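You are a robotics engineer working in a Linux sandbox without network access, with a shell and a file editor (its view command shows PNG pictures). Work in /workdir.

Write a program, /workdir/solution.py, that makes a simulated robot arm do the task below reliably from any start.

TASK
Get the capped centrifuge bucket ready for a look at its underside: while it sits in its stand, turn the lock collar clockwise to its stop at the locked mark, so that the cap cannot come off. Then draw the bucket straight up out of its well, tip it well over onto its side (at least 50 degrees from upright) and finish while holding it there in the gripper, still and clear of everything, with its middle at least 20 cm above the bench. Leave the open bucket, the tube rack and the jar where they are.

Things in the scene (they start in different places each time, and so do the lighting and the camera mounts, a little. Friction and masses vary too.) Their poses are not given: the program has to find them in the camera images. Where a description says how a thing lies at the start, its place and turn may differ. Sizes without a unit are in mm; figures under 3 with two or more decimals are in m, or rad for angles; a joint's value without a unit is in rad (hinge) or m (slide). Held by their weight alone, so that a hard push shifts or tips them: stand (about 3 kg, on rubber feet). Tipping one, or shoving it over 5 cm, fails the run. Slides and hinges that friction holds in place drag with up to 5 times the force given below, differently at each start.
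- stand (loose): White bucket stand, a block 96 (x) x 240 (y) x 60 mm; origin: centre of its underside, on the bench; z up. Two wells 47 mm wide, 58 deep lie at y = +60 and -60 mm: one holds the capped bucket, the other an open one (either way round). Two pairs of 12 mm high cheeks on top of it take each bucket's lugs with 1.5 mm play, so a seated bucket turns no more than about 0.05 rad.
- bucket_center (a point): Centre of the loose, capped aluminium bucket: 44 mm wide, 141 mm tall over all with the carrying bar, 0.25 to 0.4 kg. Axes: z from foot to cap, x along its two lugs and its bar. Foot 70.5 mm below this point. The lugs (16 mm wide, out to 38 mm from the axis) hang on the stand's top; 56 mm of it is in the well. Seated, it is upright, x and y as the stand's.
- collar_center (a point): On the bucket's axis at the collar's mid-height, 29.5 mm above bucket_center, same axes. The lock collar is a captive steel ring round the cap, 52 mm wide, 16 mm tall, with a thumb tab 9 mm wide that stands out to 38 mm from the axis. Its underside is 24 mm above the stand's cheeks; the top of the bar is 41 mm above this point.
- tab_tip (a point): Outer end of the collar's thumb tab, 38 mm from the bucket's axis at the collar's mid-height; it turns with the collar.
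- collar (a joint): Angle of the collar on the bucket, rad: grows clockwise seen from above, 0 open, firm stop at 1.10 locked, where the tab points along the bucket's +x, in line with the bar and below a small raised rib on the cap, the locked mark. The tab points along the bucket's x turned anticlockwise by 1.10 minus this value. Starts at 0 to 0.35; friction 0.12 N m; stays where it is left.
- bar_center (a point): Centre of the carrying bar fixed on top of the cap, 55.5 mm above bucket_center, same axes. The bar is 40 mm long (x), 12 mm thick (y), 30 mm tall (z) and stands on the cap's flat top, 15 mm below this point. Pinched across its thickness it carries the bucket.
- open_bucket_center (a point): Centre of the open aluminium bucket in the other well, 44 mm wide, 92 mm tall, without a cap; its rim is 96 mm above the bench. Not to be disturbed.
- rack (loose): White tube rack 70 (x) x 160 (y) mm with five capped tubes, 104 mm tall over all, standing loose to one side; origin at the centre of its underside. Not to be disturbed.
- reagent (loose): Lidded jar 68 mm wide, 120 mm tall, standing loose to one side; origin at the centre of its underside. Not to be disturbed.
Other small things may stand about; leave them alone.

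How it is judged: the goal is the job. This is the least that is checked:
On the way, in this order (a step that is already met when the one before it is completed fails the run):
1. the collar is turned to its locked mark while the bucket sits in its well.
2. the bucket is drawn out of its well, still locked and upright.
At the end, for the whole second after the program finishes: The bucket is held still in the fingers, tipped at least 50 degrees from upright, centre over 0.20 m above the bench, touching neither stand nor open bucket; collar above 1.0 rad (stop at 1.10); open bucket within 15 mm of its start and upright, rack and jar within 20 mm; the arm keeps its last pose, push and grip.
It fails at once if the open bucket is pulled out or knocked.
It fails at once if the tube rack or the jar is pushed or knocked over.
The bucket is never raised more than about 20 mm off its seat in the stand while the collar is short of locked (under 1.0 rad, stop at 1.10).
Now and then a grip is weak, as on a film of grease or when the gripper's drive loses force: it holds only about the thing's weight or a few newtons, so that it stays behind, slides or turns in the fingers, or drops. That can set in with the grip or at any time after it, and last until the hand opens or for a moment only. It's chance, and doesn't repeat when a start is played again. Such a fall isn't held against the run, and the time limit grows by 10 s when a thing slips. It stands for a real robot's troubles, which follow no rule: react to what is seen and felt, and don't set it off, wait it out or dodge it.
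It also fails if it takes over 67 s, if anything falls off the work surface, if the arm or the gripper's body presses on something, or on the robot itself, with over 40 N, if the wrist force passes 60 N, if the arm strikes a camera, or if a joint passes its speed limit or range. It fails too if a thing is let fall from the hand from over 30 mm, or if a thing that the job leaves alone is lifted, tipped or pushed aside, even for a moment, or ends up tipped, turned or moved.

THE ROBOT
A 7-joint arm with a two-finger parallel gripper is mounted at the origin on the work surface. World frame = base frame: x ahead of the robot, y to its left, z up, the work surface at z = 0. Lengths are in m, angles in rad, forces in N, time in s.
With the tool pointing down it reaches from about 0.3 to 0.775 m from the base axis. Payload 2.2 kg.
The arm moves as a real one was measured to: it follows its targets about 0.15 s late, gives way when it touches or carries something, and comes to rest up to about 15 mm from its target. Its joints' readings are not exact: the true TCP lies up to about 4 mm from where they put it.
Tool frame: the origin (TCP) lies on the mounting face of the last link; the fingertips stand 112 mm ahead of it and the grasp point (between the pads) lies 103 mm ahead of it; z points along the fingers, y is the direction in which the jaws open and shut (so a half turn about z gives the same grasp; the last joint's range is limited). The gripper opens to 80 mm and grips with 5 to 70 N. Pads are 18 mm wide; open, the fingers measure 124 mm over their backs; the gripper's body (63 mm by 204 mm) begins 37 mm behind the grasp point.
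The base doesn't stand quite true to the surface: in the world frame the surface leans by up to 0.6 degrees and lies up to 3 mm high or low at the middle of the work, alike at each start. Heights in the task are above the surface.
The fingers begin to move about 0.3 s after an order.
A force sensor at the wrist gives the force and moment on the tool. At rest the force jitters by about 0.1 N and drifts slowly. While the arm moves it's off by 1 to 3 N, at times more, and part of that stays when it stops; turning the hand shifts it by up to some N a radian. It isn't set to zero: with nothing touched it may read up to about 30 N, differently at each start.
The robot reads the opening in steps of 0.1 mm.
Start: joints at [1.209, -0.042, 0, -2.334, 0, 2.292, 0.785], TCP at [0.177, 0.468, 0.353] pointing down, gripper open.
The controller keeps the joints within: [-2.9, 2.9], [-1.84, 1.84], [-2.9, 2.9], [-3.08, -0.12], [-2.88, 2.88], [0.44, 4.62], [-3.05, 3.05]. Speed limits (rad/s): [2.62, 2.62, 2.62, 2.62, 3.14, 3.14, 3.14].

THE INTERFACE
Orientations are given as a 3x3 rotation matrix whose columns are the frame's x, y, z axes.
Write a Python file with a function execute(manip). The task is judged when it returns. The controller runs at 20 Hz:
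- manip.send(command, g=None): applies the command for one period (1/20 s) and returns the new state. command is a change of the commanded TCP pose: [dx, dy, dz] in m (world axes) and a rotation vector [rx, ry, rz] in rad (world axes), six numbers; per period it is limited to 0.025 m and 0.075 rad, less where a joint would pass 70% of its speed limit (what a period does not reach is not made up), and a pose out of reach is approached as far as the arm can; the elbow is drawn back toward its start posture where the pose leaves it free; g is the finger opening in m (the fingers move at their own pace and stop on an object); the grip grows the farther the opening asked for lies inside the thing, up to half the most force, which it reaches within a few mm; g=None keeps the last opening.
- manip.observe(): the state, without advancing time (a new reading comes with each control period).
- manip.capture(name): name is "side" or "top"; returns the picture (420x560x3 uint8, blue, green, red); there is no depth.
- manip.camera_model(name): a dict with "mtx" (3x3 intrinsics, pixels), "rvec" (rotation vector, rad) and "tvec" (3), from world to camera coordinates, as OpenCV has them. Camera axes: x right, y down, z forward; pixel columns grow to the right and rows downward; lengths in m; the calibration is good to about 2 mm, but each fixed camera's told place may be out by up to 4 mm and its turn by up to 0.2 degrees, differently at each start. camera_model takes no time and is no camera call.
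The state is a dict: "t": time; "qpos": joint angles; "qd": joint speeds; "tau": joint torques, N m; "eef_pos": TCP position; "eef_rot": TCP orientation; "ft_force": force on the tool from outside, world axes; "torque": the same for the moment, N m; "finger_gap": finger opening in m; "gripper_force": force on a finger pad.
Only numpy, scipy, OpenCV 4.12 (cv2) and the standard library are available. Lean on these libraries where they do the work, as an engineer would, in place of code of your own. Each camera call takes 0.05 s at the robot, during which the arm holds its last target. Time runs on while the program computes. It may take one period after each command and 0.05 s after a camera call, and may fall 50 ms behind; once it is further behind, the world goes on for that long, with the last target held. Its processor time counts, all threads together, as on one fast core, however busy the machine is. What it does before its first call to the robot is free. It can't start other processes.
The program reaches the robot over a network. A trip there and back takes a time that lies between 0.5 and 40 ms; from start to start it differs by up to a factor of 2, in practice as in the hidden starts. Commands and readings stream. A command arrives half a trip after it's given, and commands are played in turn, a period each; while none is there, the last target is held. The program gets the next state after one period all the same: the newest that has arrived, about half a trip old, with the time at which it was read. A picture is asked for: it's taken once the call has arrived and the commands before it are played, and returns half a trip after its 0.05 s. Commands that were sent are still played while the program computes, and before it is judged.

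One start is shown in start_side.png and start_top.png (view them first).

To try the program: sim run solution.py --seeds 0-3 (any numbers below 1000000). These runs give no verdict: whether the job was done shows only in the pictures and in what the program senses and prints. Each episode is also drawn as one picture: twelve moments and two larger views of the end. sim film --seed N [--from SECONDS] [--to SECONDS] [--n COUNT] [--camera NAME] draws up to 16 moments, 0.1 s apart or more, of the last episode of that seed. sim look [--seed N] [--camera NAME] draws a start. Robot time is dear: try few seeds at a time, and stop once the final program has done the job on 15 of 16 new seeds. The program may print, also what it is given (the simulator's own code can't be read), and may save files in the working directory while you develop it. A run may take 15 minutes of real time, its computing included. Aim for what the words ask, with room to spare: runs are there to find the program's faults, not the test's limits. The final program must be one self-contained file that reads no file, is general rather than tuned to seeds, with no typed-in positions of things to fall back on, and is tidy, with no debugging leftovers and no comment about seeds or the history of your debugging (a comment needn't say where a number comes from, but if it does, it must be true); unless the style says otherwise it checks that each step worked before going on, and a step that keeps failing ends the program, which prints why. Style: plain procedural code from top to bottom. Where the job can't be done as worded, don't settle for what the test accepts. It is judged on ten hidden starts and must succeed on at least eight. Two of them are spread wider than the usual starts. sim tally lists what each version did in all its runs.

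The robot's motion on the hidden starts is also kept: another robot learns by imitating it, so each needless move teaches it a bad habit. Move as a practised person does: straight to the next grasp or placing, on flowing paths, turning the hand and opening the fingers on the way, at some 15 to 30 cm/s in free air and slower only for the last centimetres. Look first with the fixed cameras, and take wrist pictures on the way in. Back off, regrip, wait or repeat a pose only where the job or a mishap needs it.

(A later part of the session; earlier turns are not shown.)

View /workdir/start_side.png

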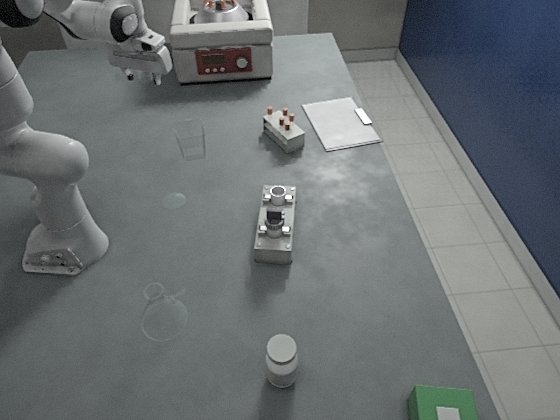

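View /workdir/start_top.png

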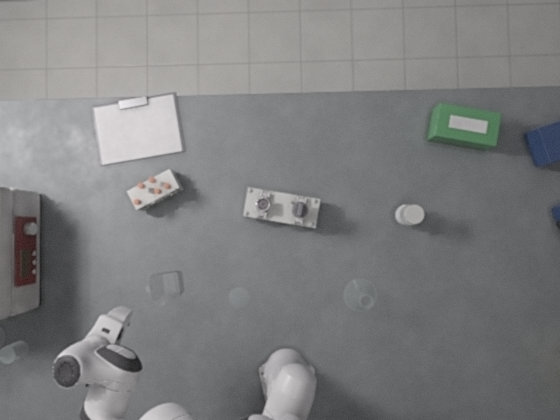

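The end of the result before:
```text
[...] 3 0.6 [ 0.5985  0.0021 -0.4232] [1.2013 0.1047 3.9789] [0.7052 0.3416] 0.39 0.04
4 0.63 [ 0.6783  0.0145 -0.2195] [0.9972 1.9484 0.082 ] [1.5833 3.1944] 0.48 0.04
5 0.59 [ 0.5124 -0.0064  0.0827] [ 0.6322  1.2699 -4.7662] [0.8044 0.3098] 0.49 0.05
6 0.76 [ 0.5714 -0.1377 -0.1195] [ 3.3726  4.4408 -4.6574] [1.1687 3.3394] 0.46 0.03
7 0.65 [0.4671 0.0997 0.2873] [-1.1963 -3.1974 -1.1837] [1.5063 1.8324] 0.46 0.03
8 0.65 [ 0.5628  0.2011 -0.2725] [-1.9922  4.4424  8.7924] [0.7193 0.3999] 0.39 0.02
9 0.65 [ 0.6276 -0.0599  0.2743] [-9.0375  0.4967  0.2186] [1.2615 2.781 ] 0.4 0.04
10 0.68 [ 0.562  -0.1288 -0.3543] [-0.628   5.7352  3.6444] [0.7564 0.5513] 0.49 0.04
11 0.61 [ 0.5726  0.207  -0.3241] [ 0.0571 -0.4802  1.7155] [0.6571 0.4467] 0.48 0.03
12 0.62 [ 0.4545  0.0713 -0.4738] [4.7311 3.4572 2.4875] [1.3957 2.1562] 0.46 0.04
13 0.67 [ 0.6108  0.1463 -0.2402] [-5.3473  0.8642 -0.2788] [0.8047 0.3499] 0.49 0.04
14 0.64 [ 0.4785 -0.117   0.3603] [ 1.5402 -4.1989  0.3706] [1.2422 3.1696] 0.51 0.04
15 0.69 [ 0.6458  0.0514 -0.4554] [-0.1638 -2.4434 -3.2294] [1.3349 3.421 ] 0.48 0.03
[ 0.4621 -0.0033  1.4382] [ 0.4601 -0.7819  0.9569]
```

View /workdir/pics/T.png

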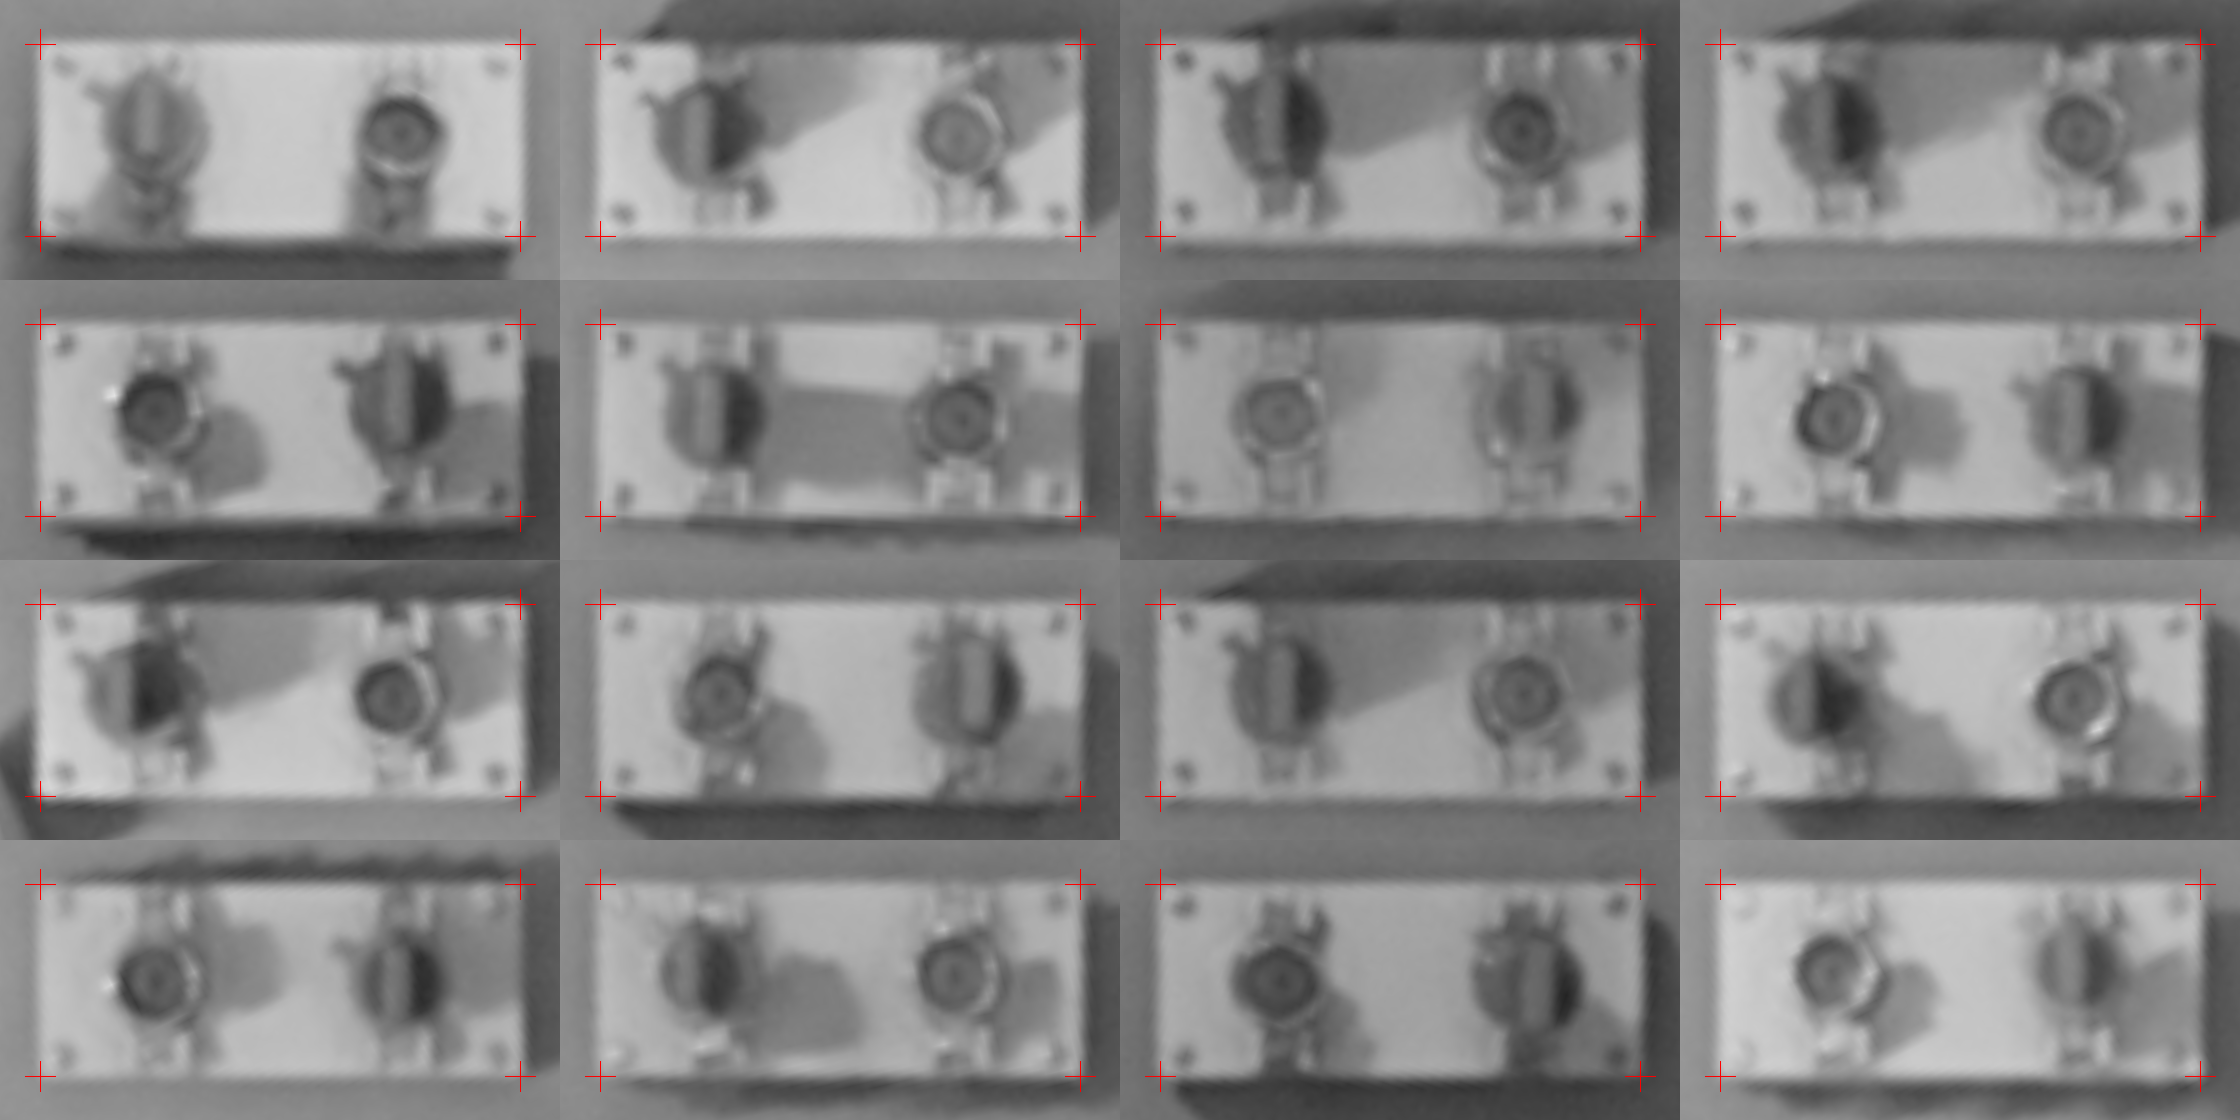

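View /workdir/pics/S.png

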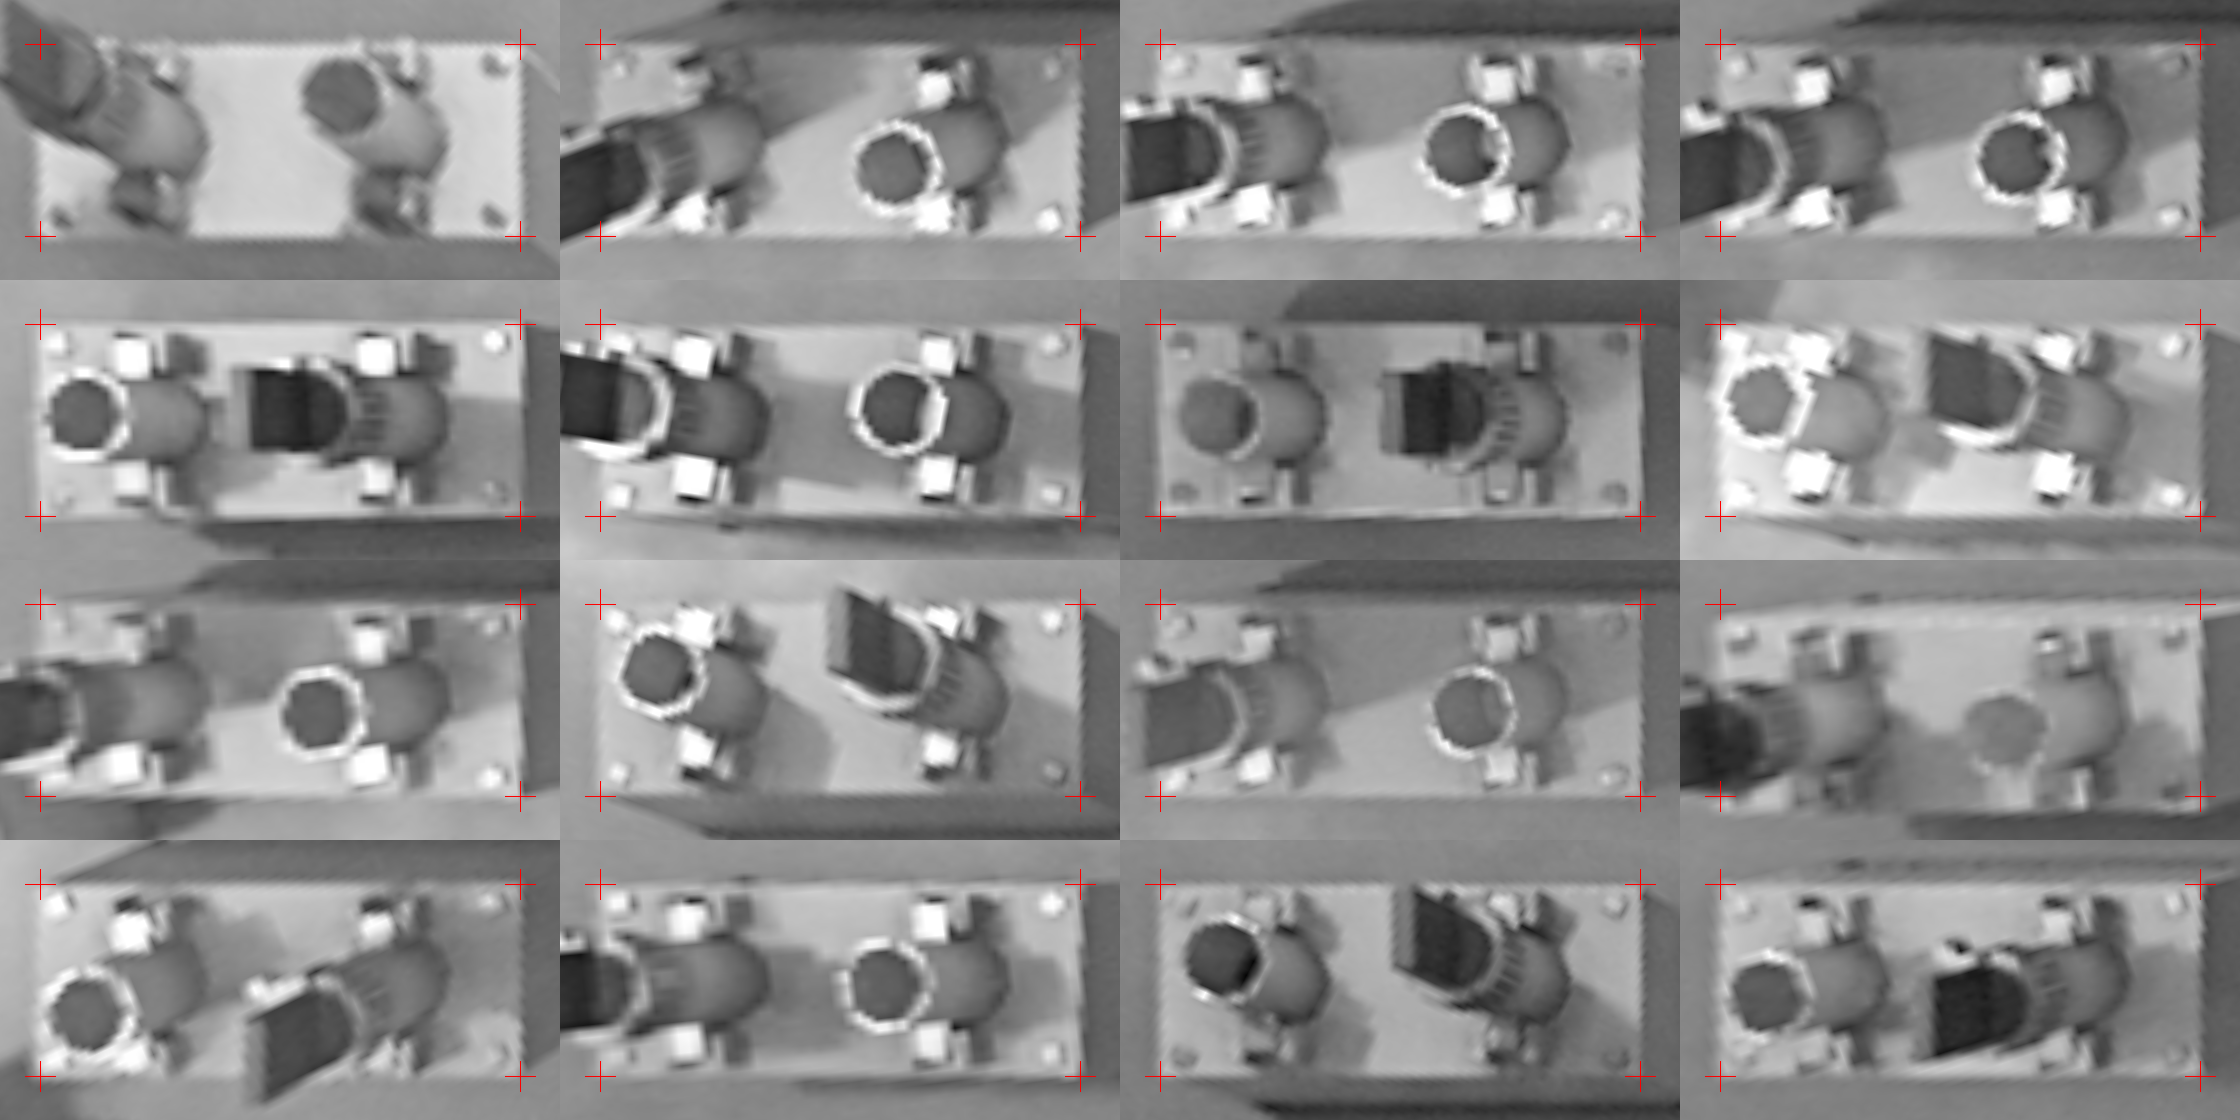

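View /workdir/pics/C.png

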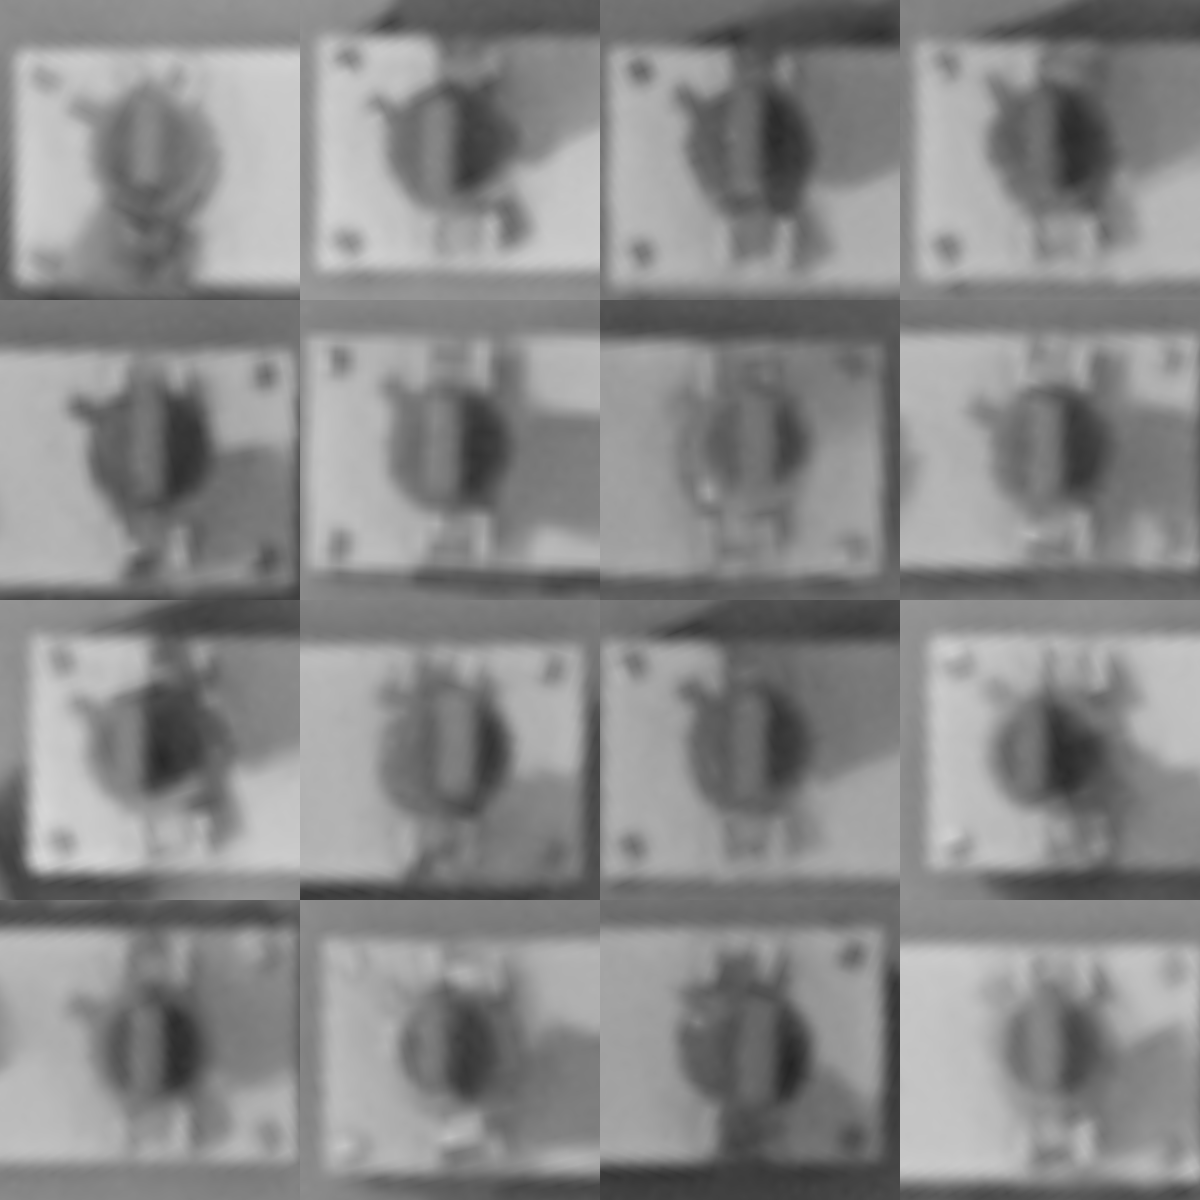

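```bash
cd /workdir; cp perc.py e1.py; cat >> e1.py <<'E'

import pickle,time
DOWN=np.diag([1.,-1,-1])
def execute(manip):
    np.set_printoptions(precision=2,suppress=True,linewidth=200)
    top=make_view([manip.capture('top')],manip.camera_model('top'));side=make_view([manip.capture('side')],manip.camera_model('side'))
    sc,p=match_stand(top);a=fit_outline(top,p);b=fit_outline(side,a)
    R=rot_z(a[2])
    s=min((1,-1),key=lambda s:sample(side,np.r_[b[:2],0]+(grid(np.linspace(-.015,.015,7),s*.06-.006,np.linspace(.125,.142,5)))@R.T).mean())
    m=(a+b)/2;yaw=m[2];w=np.r_[m[:2],0]+R@[0,s*.06,0]
    print(a,b,w)
    st=manip.observe();A={'p':st['eef_pos'].copy(),'R':st['eef_rot'].copy(),'s':st,'n':0}
    f0=st['ft_force'];t0=st['torque']
    def gp(): return A['s']['eef_pos']+.103*A['s']['eef_rot'][:,2]
    def step(p,psi,g=None,tag=''):
        R=rot_z(psi)@DOWN;t=p-.103*R[:,2]
        S=A['s']=manip.send(np.r_[t-A['p'],Rotation.from_matrix(R@A['R'].T).as_rotvec()],g);A['p']=t;A['R']=R
        A['n']+=1
        if A['n']%2==0:print(tag,'%.2f'%S['t'],((p-w)*1e3).round(1),((gp()-w)*1e3).round(1),'%.2f'%(psi-yaw),(Rotation.from_matrix(S['eef_rot']@R.T).as_rotvec()*1e3).round(),(S['ft_force']-f0).round(1),S['torque']-t0,'%.1f %.1f'%(S['finger_gap']*1e3,S['gripper_force']))
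    p0=gp();p1=w+[0,0,.17];psi=yaw+.925
    for u in np.linspace(0,1,50):
        k=u*u*(3-2*u);step(p0+k*(p1-p0),1.209+k*(psi-1.209),tag='go')
    for i in range(16):step(p1,psi,tag='rest')
    off=np.zeros(3)
    for i in range(20):
        off+=.15*(p1-gp());step(p1+off,psi,tag='int')
    f0=A['s']['ft_force'];t0=A['s']['torque']
    while p1[2]>.098 and A['s']['ft_force'][2]-f0[2]<5:
        p1[2]-=.003 if p1[2]>.122 else .0007
        off[:2]+=.15*(p1-gp())[:2];step(p1+off,psi,tag='down')
    p1[2]+=.005
    for i in range(8):step(p1+off,psi,tag='up')
    f0=A['s']['ft_force'];t0=A['s']['torque']
    for i in range(24):step(p1+off,psi,.03,tag='close')
    for i in range(60):
        psi-=.025;step(p1+off,psi,tag='turn')
        if abs(A['s']['torque'][2]-t0[2])>1.3:break
    for i in range(8):step(p1+off,psi,tag='hold')
    for i in range(16):step(p1+off,psi,.07,tag='open')
E
sim run e1.py --seeds 0
```

```text
seed 0: ran (13.87 s, 0.25 s of it while the program computed)
  peaks (forces smoothed over 0.04 s; joint_speed as a share of its limit): {'wrist_N': 7.15, 'joint_speed': 0.16}
  printed:
    [ 0.55  0.06 -0.49] [ 0.54  0.06 -0.48] [0.57 0.11 0.  ]
    go 0.49 [-397.3  354.3  248.9] [-397.8  354.7  249. ] 1.69 [-3.  1.  1.] [-0.1  0.1 -0.1] [0.01 0.   0.  ] 80.5 0.0
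    go 0.59 [-393.5  350.9  248.1] [-397.8  354.7  249. ] 1.68 [-3.  1.  8.] [-0.2  0.2 -0.1] [-0.    0.01 -0.  ] 80.5 0.0
    go 0.69 [-386.2  344.4  246.7] [-397.6  354.6  249. ] 1.67 [-3.  1. 22.] [-0.8  0.3  0.1] [0.03 0.05 0.01] 80.5 0.0
    go 0.79 [-375.8  335.1  244.6] [-394.6  352.6  248.1] 1.65 [-4.  2. 35.] [-1.2  1.   0.1] [0.07 0.09 0.01] 80.5 0.0
    go 0.89 [-362.5  323.2  242. ] [-386.2  346.4  245.3] 1.62 [-10.   5.  40.] [-0.9  0.2 -0.5] [0.07 0.07 0.  ] 80.5 0.0
    go 0.99 [-346.7  309.1  238.8] [-373.5  336.8  241.5] 1.59 [-18.  10.  44.] [-0.4  0.8 -0.4] [ 0.06  0.03 -0.  ] 80.5 0.0
    go 1.09 [-328.7  293.1  235.2] [-358.   324.5  237.7] 1.56 [-22.  14.  50.] [-0.2  0.6 -0.1] [0.07 0.02 0.  ] 80.5 0.0
    go 1.19 [-308.8  275.3  231.3] [-340.7  309.8  234.3] 1.52 [-23.  17.  57.] [ 0.2  0.3 -0.2] [ 0.07  0.   -0.  ] 80.5 0.0
    go 1.29 [-287.4  256.2  227.1] [-321.7  292.7  231. ] 1.48 [-23.  18.  63.] [-0.6 -0.1 -0.1] [0.06 0.   0.01] 80.5 0.0
    go 1.39 [-264.8  236.1  222.6] [-301.2  273.6  227.5] 1.44 [-21.  18.  68.] [ 0.2  0.8 -0.4] [ 0.05 -0.01  0.  ] 80.5 0.0
    go 1.49 [-241.2  215.1  217.9] [-279.4  253.2  223.6] 1.39 [-19.  18.  72.] [0.9 0.5 0.1] [ 0.04 -0.02  0.  ] 80.5 0.0
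    go 1.59 [-217.2  193.6  213.1] [-257.   231.5  220.1] 1.34 [-16.  18.  75.] [0.6 0.7 0.2] [ 0.02 -0.02  0.  ] 80.5 0.0
    go 1.69 [-192.8  171.9  208.3] [-234.7  208.7  217.7] 1.30 [-11.  16.  77.] [ 1.1 -0.6 -0.7] [-0.01 -0.02 -0.01] 80.5 0.0
    go 1.79 [-168.6  150.3  203.5] [-212.1  185.5  214.9] 1.25 [-6. 13. 78.] [ 0.7  0.2 -0.2] [ 0.   -0.06 -0.  ] 80.5 0.0
    go 1.89 [-144.7  129.   198.7] [-190.3  161.7  210.1] 1.20 [-4.  8. 79.] [ 2.3 -0.6  0.2] [-0.03 -0.01 -0.  ] 80.5 0.0
    go 1.99 [-121.6  108.4  194.1] [-168.1  138.4  205.4] 1.16 [-6.  2. 81.] [ 1.7 -0.4 -0. ] [-0.05 -0.    0.  ] 80.5 0.0
    go 2.09 [-99.5  88.8 189.8] [-145.4  116.9  201.6] 1.12 [-9. -3. 80.] [ 1.9 -0.8 -0.2] [-0.05 -0.01  0.01] 80.5 0.0
    go 2.19 [-78.9  70.3 185.7] [-123.1   96.8  197.7] 1.08 [-10.  -4.  77.] [ 1.4 -0.9 -0.2] [-0.04 -0.02 -0.  ] 80.5 0.0
    go 2.29 [-59.9  53.4 181.9] [-101.8   77.9  193.6] 1.04 [-11.  -4.  72.] [ 2.7 -0.7  0.3] [-0.06 -0.02  0.  ] 80.5 0.0
    go 2.39 [-42.9  38.3 178.5] [-81.6  60.2 189.3] 1.01 [-11.  -5.  65.] [ 2.2 -1.9 -0.5] [-0.07 -0.03 -0.  ] 80.5 0.0
    go 2.49 [-28.3  25.3 175.6] [-62.7  44.3 185. ] 0.98 [-11.  -8.  57.] [ 1.9 -1.6 -0.5] [-0.09 -0.03  0.01] 80.5 0.0
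    go 2.59 [-16.4  14.7 173.3] [-45.6  29.9 181.1] 0.96 [-12. -11.  47.] [ 2.2 -1.9 -0.1] [-0.09 -0.03  0.  ] 80.5 0.0
    go 2.69 [ -7.5   6.7 171.5] [-30.5  17.4 177.6] 0.94 [-14. -16.  36.] [ 2.6 -1.9 -0.2] [-0.1  -0.02 -0.  ] 80.5 0.0
    go 2.79 [ -1.9   1.7 170.4] [-18.    7.2 174.6] 0.93 [-16. -20.  23.] [ 3.3 -1.8 -0.5] [-0.11 -0.03 -0.  ] 80.5 0.0
    go 2.89 [  0.   0. 170.] [ -8.6   0.5 172. ] 0.93 [-17. -24.  10.] [ 3.1 -2.7  0.2] [-0.1  -0.03 -0.  ] 80.5 0.0
    rest 2.99 [  0.   0. 170.] [ -2.7  -2.8 170.1] 0.93 [-17. -25.   1.] [ 3.  -2.5 -0.1] [-0.1  -0.03  0.01] 80.5 0.0
    rest 3.09 [  0.   0. 170.] [ -0.2  -3.1 168.9] 0.93 [-15. -26.  -0.] [ 3.2 -1.5 -0.1] [-0.09 -0.02  0.  ] 80.5 0.0
    rest 3.19 [  0.   0. 170.] [  0.1  -1.7 168.6] 0.93 [-12. -25.   1.] [ 2.9 -2.  -0.1] [-0.06  0.    0.01] 80.5 0.0
    rest 3.29 [  0.   0. 170.] [  0.2  -0.6 168.4] 0.93 [ -9. -24.   2.] [ 2.6 -1.6  0. ] [-0.05  0.02  0.01] 80.5 0.0
    rest 3.39 [  0.   0. 170.] [  0.2  -0.3 168.2] 0.93 [ -6. -24.   2.] [ 2.6 -1.8  0.2] [-0.07  0.02  0.  ] 80.5 0.0
    rest 3.49 [  0.   0. 170.] [  0.4  -0.2 168. ] 0.93 [ -3. -23.   1.] [ 2.6 -1.6  0.1] [-0.08  0.02  0.01] 80.5 0.0
    rest 3.59 [  0.   0. 170.] [  0.5  -0.  167.8] 0.93 [ -0. -22.   0.] [ 2.5 -1.6  0. ] [-0.08  0.02  0.01] 80.5 0.0
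    rest 3.69 [  0.   0. 170.] [  0.6   0.4 167.6] 0.93 [  3. -21.   0.] [ 2.7 -1.8 -0.1] [-0.08  0.02 -0.  ] 80.5 0.0
    int 3.79 [ -0.2  -0.1 170.7] [  0.6   0.8 167.4] 0.93 [  5. -21.   0.] [ 2.7 -1.8  0.1] [-0.1   0.02  0.01] 80.5 0.0
    int 3.89 [ -0.4  -0.4 171.5] [  0.8   0.9 167.3] 0.93 [  7. -21.   1.] [ 2.7 -1.7 -0.2] [-0.1   0.02  0.  ] 80.5 0.0
    int 3.99 [ -0.6  -0.7 172.3] [  1.2   0.8 167.4] 0.93 [  7. -21.   3.] [ 2.6 -1.4  0.2] [-0.1   0.02  0.01] 80.5 0.0
    int 4.09 [ -1.   -0.9 173.1] [  1.6   0.6 167.6] 0.93 [  8. -21.   4.] [ 2.6 -1.5  0. ] [-0.09  0.02 -0.  ] 80.5 0.0
    int 4.19 [ -1.5  -1.1 173.8] [  2.    0.4 167.7] 0.93 [  8. -22.   6.] [ 2.6 -1.8  0.1] [-0.1   0.02  0.01] 80.5 0.0
    int 4.29 [ -2.2  -1.2 174.5] [  2.2   0.2 167.8] 0.93 [  8. -22.   8.] [ 2.6 -1.6 -0.1] [-0.1   0.02  0.  ] 80.5 0.0
    int 4.39 [ -2.8  -1.2 175.1] [  2.3   0.2 168.3] 0.93 [  8. -22.  10.] [ 2.6 -1.7 -0.1] [-0.1   0.01 -0.  ] 80.5 0.0
    int 4.49 [ -3.5  -1.3 175.5] [  2.2   0.2 169.1] 0.93 [  9. -22.  12.] [ 2.6 -1.5 -0.2] [-0.1   0.01 -0.  ] 80.5 0.0
    int 4.59 [ -4.2  -1.3 175.7] [  2.1   0.3 170. ] 0.93 [  9. -22.  14.] [ 2.9 -1.6 -0.1] [-0.09  0.01 -0.  ] 80.5 0.0
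    int 4.69 [ -4.8  -1.4 175.7] [  1.9   0.3 170.6] 0.93 [  9. -21.  16.] [ 2.5 -1.8  0.2] [-0.1   0.02  0.  ] 80.5 0.0
    down 4.79 [ -5.3  -1.5 169.7] [  1.7   0.3 171. ] 0.93 [ 10. -20.  17.] [ 0.1  0.  -0.1] [-0. -0. -0.] 80.5 0.0
    down 4.89 [ -5.9  -1.6 163.7] [  1.3   0.3 170.4] 0.93 [ 10. -19.  17.] [0.6 0.2 0.2] [ 0.01 -0.06 -0.01] 80.5 0.0
    down 4.99 [ -6.1  -1.7 157.7] [ -1.4  -0.1 167.8] 0.93 [ 10. -12.  17.] [ 0.7 -0.   0.3] [ 0.   -0.03 -0.  ] 80.5 0.0
    down 5.09 [ -5.4  -1.6 151.7] [ -4.9  -0.7 163.4] 0.93 [10. -3. 17.] [-0.2  0.2 -0.4] [-0.   -0.02 -0.  ] 80.5 0.0
    down 5.19 [ -3.7  -1.4 145.7] [ -7.2  -1.2 158. ] 0.93 [ 8.  7. 17.] [-0.1 -0.6 -0.1] [-0.   -0.05  0.  ] 80.5 0.0
    down 5.29 [ -1.5  -1.  139.7] [ -8.1  -1.5 152. ] 0.93 [ 7. 14. 17.] [ 0.3 -0.1 -0.2] [ 0.   -0.05 -0.01] 80.5 0.0
    down 5.39 [  0.9  -0.5 133.7] [ -7.8  -1.6 145.7] 0.93 [ 7. 14. 17.] [-0.   0.4 -0.3] [ 0.01 -0.06  0.  ] 80.5 0.0
    down 5.49 [  3.2  -0.  127.7] [ -7.1  -1.5 139.4] 0.93 [ 7. 13. 17.] [ 0.  -0.2  0.1] [-0.   -0.05 -0.01] 80.5 0.0
    down 5.59 [  5.3   0.4 126.3] [ -5.5  -1.1 133.6] 0.93 [ 7. 12. 17.] [-0.5  0.4  0. ] [ 0.01 -0.05 -0.  ] 80.5 0.0
    down 5.69 [  6.8   0.7 124.9] [ -3.1  -0.6 128.7] 0.93 [ 6. 11. 17.] [ 0.1  0.  -0.2] [ 0.   -0.05  0.  ] 80.5 0.0
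    down 5.79 [  7.5   0.8 123.5] [ -0.4  -0.1 126. ] 0.93 [ 6. 11. 17.] [ 0.4 -0.2 -0.2] [ 0.01 -0.07 -0.  ] 80.5 0.0
    down 5.89 [  7.4   0.8 122.1] [  1.8   0.3 125. ] 0.93 [ 6. 10. 17.] [ 0.3 -0.1 -0. ] [ 0.01 -0.09 -0.01] 80.5 0.0
    down 5.99 [  6.8   0.7 120.7] [  2.6   0.4 124.1] 0.93 [ 6. 11. 17.] [ 0.5  0.5 -0.2] [ 0.01 -0.08 -0.01] 80.5 0.0
    down 6.09 [  6.    0.6 119.3] [  2.4   0.4 122.9] 0.93 [ 6. 12. 17.] [ 0.3  0.2 -0.3] [ 0.01 -0.06 -0.01] 80.5 0.0
    down 6.19 [  5.3   0.5 117.9] [  2.2   0.3 121.6] 0.93 [ 6. 13. 17.] [ 0.2 -0.  -0.4] [ 0.01 -0.07 -0.01] 80.5 0.0
    down 6.29 [  4.6   0.4 116.5] [  2.1   0.3 120.2] 0.93 [ 6. 14. 17.] [-0.  -0.2 -0.1] [ 0.01 -0.07 -0.01] 80.5 0.0
    down 6.39 [  4.    0.3 115.1] [  2.    0.3 118.7] 0.93 [ 5. 14. 17.] [ 0.3 -0.1 -0.1] [ 0.02 -0.07 -0.  ] 80.5 0.0
    down 6.49 [  3.4   0.2 113.7] [  1.8   0.3 117.3] 0.93 [ 5. 15. 17.] [ 0.   0.2 -0.3] [ 0.01 -0.07 -0.  ] 80.5 0.0
    down 6.59 [  2.9   0.1 112.3] [  1.7   0.3 115.9] 0.93 [ 5. 15. 17.] [ 0.1  0.2 -0.3] [ 0.01 -0.07 -0.  ] 80.5 0.0
    down 6.69 [  2.4   0.  110.9] [  1.6   0.2 114.5] 0.93 [ 5. 16. 17.] [ 0.4  0.3 -0. ] [ 0.01 -0.06 -0.01] 80.5 0.0
    down 6.79 [  1.9  -0.1 109.5] [  1.5   0.2 113.1] 0.93 [ 5. 16. 17.] [ 0.1  0.1 -0.3] [ 0.02 -0.07 -0.  ] 80.5 0.0
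    down 6.89 [  1.4  -0.1 108.1] [  1.4   0.2 111.7] 0.93 [ 5. 16. 17.] [0.3 0.  0.3] [ 0.02 -0.07 -0.  ] 80.5 0.0
    down 6.99 [  1.   -0.2 106.7] [  1.6   0.2 111.2] 0.93 [ 5. 15. 17.] [-0.   0.1  2.3] [-0.03 -0.03 -0.  ] 80.5 0.0
    down 7.09 [  0.5  -0.2 105.3] [  1.7   0.3 111.1] 0.93 [ 5. 14. 17.] [-1.1  0.3  4.3] [-0.03  0.07 -0.01] 80.5 0.0
    up 7.19 [  0.3  -0.3 109.6] [  1.8   0.4 111. ] 0.93 [ 5. 12. 17.] [-1.1  0.2  6.3] [-0.05  0.1  -0.01] 80.5 0.0
    up 7.29 [  0.3  -0.3 109.6] [  2.    0.5 111. ] 0.93 [ 5. 11. 16.] [-1.6  0.4  6.3] [-0.04  0.15 -0.02] 80.5 0.0
    up 7.39 [  0.3  -0.3 109.6] [  2.    0.5 111.1] 0.93 [ 5. 11. 16.] [-1.2  0.   5.2] [-0.05  0.12 -0.01] 80.5 0.0
    up 7.49 [  0.3  -0.3 109.6] [  2.    0.5 111.1] 0.93 [ 5. 11. 16.] [-1.2  0.1  5.1] [-0.03  0.13 -0.01] 80.5 0.0
    close 7.59 [  0.3  -0.3 109.6] [  2.    0.5 111.1] 0.93 [ 5. 11. 16.] [-0.1 -0.4 -0.1] [-0.  0. -0.] 80.5 0.0
    close 7.69 [  0.3  -0.3 109.6] [  2.    0.5 111. ] 0.93 [ 5. 11. 16.] [ 0.2 -0.2 -0.1] [ 0.   -0.01 -0.  ] 80.5 0.0
    close 7.79 [  0.3  -0.3 109.6] [  2.    0.5 111.1] 0.93 [ 5. 11. 16.] [-0.  -0.3 -0.2] [-0.    0.   -0.01] 80.5 0.0
    close 7.89 [  0.3  -0.3 109.6] [  2.    0.5 111.1] 0.93 [ 5. 11. 16.] [ 0.  -0.4 -0.1] [-0.   -0.01 -0.01] 80.1 0.0
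    close 7.99 [  0.3  -0.3 109.6] [  2.    0.5 111.1] 0.93 [ 5. 11. 16.] [-0.  -0.4 -0.2] [ 0.   -0.   -0.01] 72.8 0.0
    close 8.09 [  0.3  -0.3 109.6] [  2.    0.5 111.1] 0.93 [ 5. 11. 16.] [-0.  -0.2 -0.1] [ 0.01 -0.01 -0.  ] 63.2 0.0
    close 8.19 [  0.3  -0.3 109.6] [  2.    0.5 111.1] 0.93 [ 5. 11. 16.] [ 0.  -0.3  0. ] [ 0.   -0.   -0.01] 53.1 0.0
    close 8.29 [  0.3  -0.3 109.6] [  2.    0.4 111.1] 0.93 [ 5. 11. 17.] [ 0.  -0.3 -0.3] [0.02 0.   0.  ] 51.3 35.0
    close 8.39 [  0.3  -0.3 109.6] [  2.    0.4 111.1] 0.93 [ 5. 11. 17.] [-0.1 -0.6 -0. ] [ 0. -0. -0.] 51.3 35.0
    close 8.49 [  0.3  -0.3 109.6] [  2.    0.4 111.1] 0.93 [ 5. 11. 17.] [ 0.2 -0.5 -0.2] [ 0.01 -0.01  0.  ] 51.3 35.0
    close 8.59 [  0.3  -0.3 109.6] [  2.    0.4 111.1] 0.93 [ 5. 11. 17.] [ 0.1 -0.4 -0. ] [ 0.   -0.01  0.  ] 51.3 35.0
    close 8.69 [  0.3  -0.3 109.6] [  2.    0.4 111.1] 0.93 [ 5. 11. 17.] [ 0.1 -0.4 -0. ] [ 0.   -0.03  0.01] 51.3 35.0
    turn 8.79 [  0.3  -0.3 109.6] [  2.    0.4 111.1] 0.90 [ 5. 11. 42.] [ 0.2 -0.5 -0.1] [ 0.01 -0.03  0.  ] 51.3 35.0
    turn 8.89 [  0.3  -0.3 109.6] [  2.    0.4 111.1] 0.85 [ 5. 11. 89.] [ 0.4 -0.3 -0.3] [ 0.08 -0.11  0.07] 51.3 35.0
    turn 8.99 [  0.3  -0.3 109.6] [  2.1   0.4 111.1] 0.80 [  5.  10. 115.] [ 1.1 -0.5 -1.5] [ 0.11 -0.26  0.07] 51.3 35.0
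    turn 9.09 [  0.3  -0.3 109.6] [  2.1   0.3 111.1] 0.75 [  5.  10. 130.] [-1.6 -2.2  0.8] [-0.3   0.35  0.39] 51.3 35.0
    turn 9.19 [  0.3  -0.3 109.6] [  2.1   0.3 111.1] 0.70 [  5.  10. 140.] [-1.  -2.4  0.6] [-0.26  0.32  0.39] 51.3 35.0
    turn 9.29 [  0.3  -0.3 109.6] [  2.1   0.2 111.1] 0.65 [  5.  10. 144.] [-0.6 -1.7  0. ] [-0.12  0.33  0.38] 51.3 35.0
    turn 9.39 [  0.3  -0.3 109.6] [  2.1   0.2 111.1] 0.60 [  5.  10. 147.] [-1.2 -1.2  0.2] [0.01 0.32 0.37] 51.3 35.0
    turn 9.49 [  0.3  -0.3 109.6] [  2.1   0.2 111.1] 0.55 [  4.  10. 148.] [-0.1 -1.1 -1.1] [0.11 0.14 0.36] 51.3 35.0
    turn 9.59 [  0.3  -0.3 109.6] [  2.1   0.2 111.1] 0.50 [  2.  10. 150.] [ 2.  -1.1 -2.6] [ 0.24 -0.14  0.34] 51.3 35.0
    turn 9.69 [  0.3  -0.3 109.6] [  2.1   0.3 111.2] 0.45 [ -0.   9. 151.] [ 3.2 -0.8 -4.6] [ 0.34 -0.4   0.34] 51.3 35.0
    turn 9.79 [  0.3  -0.3 109.6] [  2.1   0.3 111.2] 0.40 [ -2.   9. 152.] [ 3.6 -0.5 -5.5] [ 0.42 -0.59  0.34] 51.3 35.0
    turn 9.89 [  0.3  -0.3 109.6] [  2.1   0.4 111.2] 0.35 [ -3.   9. 153.] [ 3.3 -1.  -5.5] [ 0.44 -0.59  0.34] 51.3 35.0
    turn 9.99 [  0.3  -0.3 109.6] [  2.1   0.4 111.2] 0.30 [ -3.   9. 153.] [ 3.5 -0.5 -5.7] [ 0.44 -0.6   0.35] 51.3 35.0
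    turn 10.09 [  0.3  -0.3 109.6] [  2.1   0.4 111.2] 0.25 [ -4.   9. 153.] [ 4.1 -1.1 -5.3] [ 0.45 -0.62  0.34] 51.3 35.0
    turn 10.19 [  0.3  -0.3 109.6] [  2.1   0.4 111.2] 0.20 [ -4.   9. 153.] [ 3.9 -0.9 -5.3] [ 0.44 -0.62  0.34] 51.3 35.0
    turn 10.29 [  0.3  -0.3 109.6] [  2.1   0.4 111.2] 0.15 [ -4.   8. 153.] [ 4.  -1.9 -5.4] [ 0.44 -0.63  0.35] 51.3 35.0
    turn 10.39 [  0.3  -0.3 109.6] [  2.1   0.4 111.2] 0.10 [ -4.   8. 153.] [ 3.9 -1.6 -5.8] [ 0.43 -0.62  0.34] 51.3 35.0
    turn 10.49 [  0.3  -0.3 109.6] [  2.1   0.4 111.2] 0.05 [ -4.   8. 154.] [ 3.9 -2.3 -5.5] [ 0.42 -0.62  0.35] 51.3 35.0
    turn 10.59 [  0.3  -0.3 109.6] [  2.1   0.4 111.2] -0.00 [ -4.   8. 154.] [ 3.9 -2.1 -5.1] [ 0.42 -0.62  0.35] 51.3 35.0
    turn 10.69 [  0.3  -0.3 109.6] [  2.1   0.4 111.2] -0.05 [ -5.   8. 154.] [ 4.1 -2.5 -4.9] [ 0.42 -0.62  0.35] 51.3 35.0
    turn 10.79 [  0.3  -0.3 109.6] [  2.1   0.4 111.2] -0.10 [ -5.   8. 154.] [ 2.9 -3.2 -5.2] [ 0.39 -0.6   0.35] 51.3 35.0
    turn 10.89 [  0.3  -0.3 109.6] [  2.1   0.4 111.2] -0.15 [ -5.   8. 154.] [ 3.6 -3.1 -5. ] [ 0.39 -0.59  0.36] 51.3 35.0
    turn 10.99 [  0.3  -0.3 109.6] [  2.2   0.4 111.2] -0.20 [ -5.   8. 154.] [ 3.3 -3.  -5.5] [ 0.38 -0.61  0.36] 51.3 35.0
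    turn 11.09 [  0.3  -0.3 109.6] [  2.2   0.4 111.2] -0.25 [ -5.   8. 154.] [ 3.3 -3.6 -5.3] [ 0.38 -0.61  0.35] 51.3 35.0
    turn 11.19 [  0.3  -0.3 109.6] [  2.2   0.4 111.2] -0.30 [ -5.   8. 154.] [ 2.8 -3.2 -5.4] [ 0.38 -0.6   0.36] 51.3 35.0
    turn 11.29 [  0.3  -0.3 109.6] [  2.2   0.4 111.2] -0.35 [ -6.   8. 162.] [ 3.1 -4.2 -5.4] [ 0.29 -0.69  1.21] 51.3 35.0
    hold 11.39 [  0.3  -0.3 109.6] [  2.2   0.4 111.2] -0.38 [ -8.   7. 163.] [ 4.6 -5.  -6. ] [ 0.09 -0.99  1.94] 51.3 34.9
    hold 11.49 [  0.3  -0.3 109.6] [  2.9  -0.6 111.2] -0.38 [ -9.   5. 130.] [ 5.  -5.2 -6.2] [ 0.09 -1.07  1.66] 51.3 34.9
    hold 11.59 [  0.3  -0.3 109.6] [  3.2  -1.2 111.2] -0.38 [-10.   3. 108.] [ 5.1 -5.7 -5.5] [-0.03 -1.09  1.7 ] 51.3 35.0
    hold 11.69 [  0.3  -0.3 109.6] [  3.3  -1.3 111.2] -0.38 [-10.   3. 101.] [ 5.1 -6.6 -5.6] [-0.16 -1.11  1.74] 51.3 35.0
    open 11.79 [  0.3  -0.3 109.6] [  3.4  -1.3 111.2] -0.38 [-10.   3.  98.] [ 5.6 -6.9 -6.1] [-0.26 -1.12  1.75] 51.3 35.0
    open 11.89 [  0.3  -0.3 109.6] [  3.4  -1.4 111.2] -0.38 [-10.   3.  96.] [ 5.8 -7.  -5.9] [-0.22 -1.12  1.76] 51.3 35.0
    open 11.99 [  0.3  -0.3 109.6] [  3.4  -1.4 111.2] -0.38 [-10.   3.  95.] [ 5.5 -6.4 -5.8] [-0.16 -1.11  1.74] 51.3 35.0
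    open 12.09 [  0.3  -0.3 109.6] [  3.4  -1.3 111.2] -0.38 [-10.   3.  92.] [ 0.  -4.5 -3.7] [0.21 0.25 0.31] 51.8 7.0
    open 12.19 [  0.3  -0.3 109.6] [  2.8  -1.1 110.8] -0.38 [-10.   4.  52.] [ 2.1 -5.6 -1.7] [-0.06 -0.29  0.04] 59.1 0.0
    open 12.29 [  0.3  -0.3 109.6] [  2.8  -0.9 110.7] -0.38 [-9.  4. 34.] [ 1.8 -5.3 -0.4] [-0.04 -0.3   0.04] 67.7 0.0
    open 12.39 [  0.3  -0.3 109.6] [  2.8  -0.8 110.7] -0.38 [-8.  4. 26.] [ 1.9 -5.3 -0.4] [-0.03 -0.29  0.03] 69.8 0.0
    open 12.49 [  0.3  -0.3 109.6] [  2.8  -0.7 110.7] -0.38 [-6.  4. 23.] [ 2.  -5.2 -0.2] [-0.04 -0.3   0.04] 70.0 0.0
seed 0 drawn, picture: /workdir/pics/film_17_0.png
1 run
```

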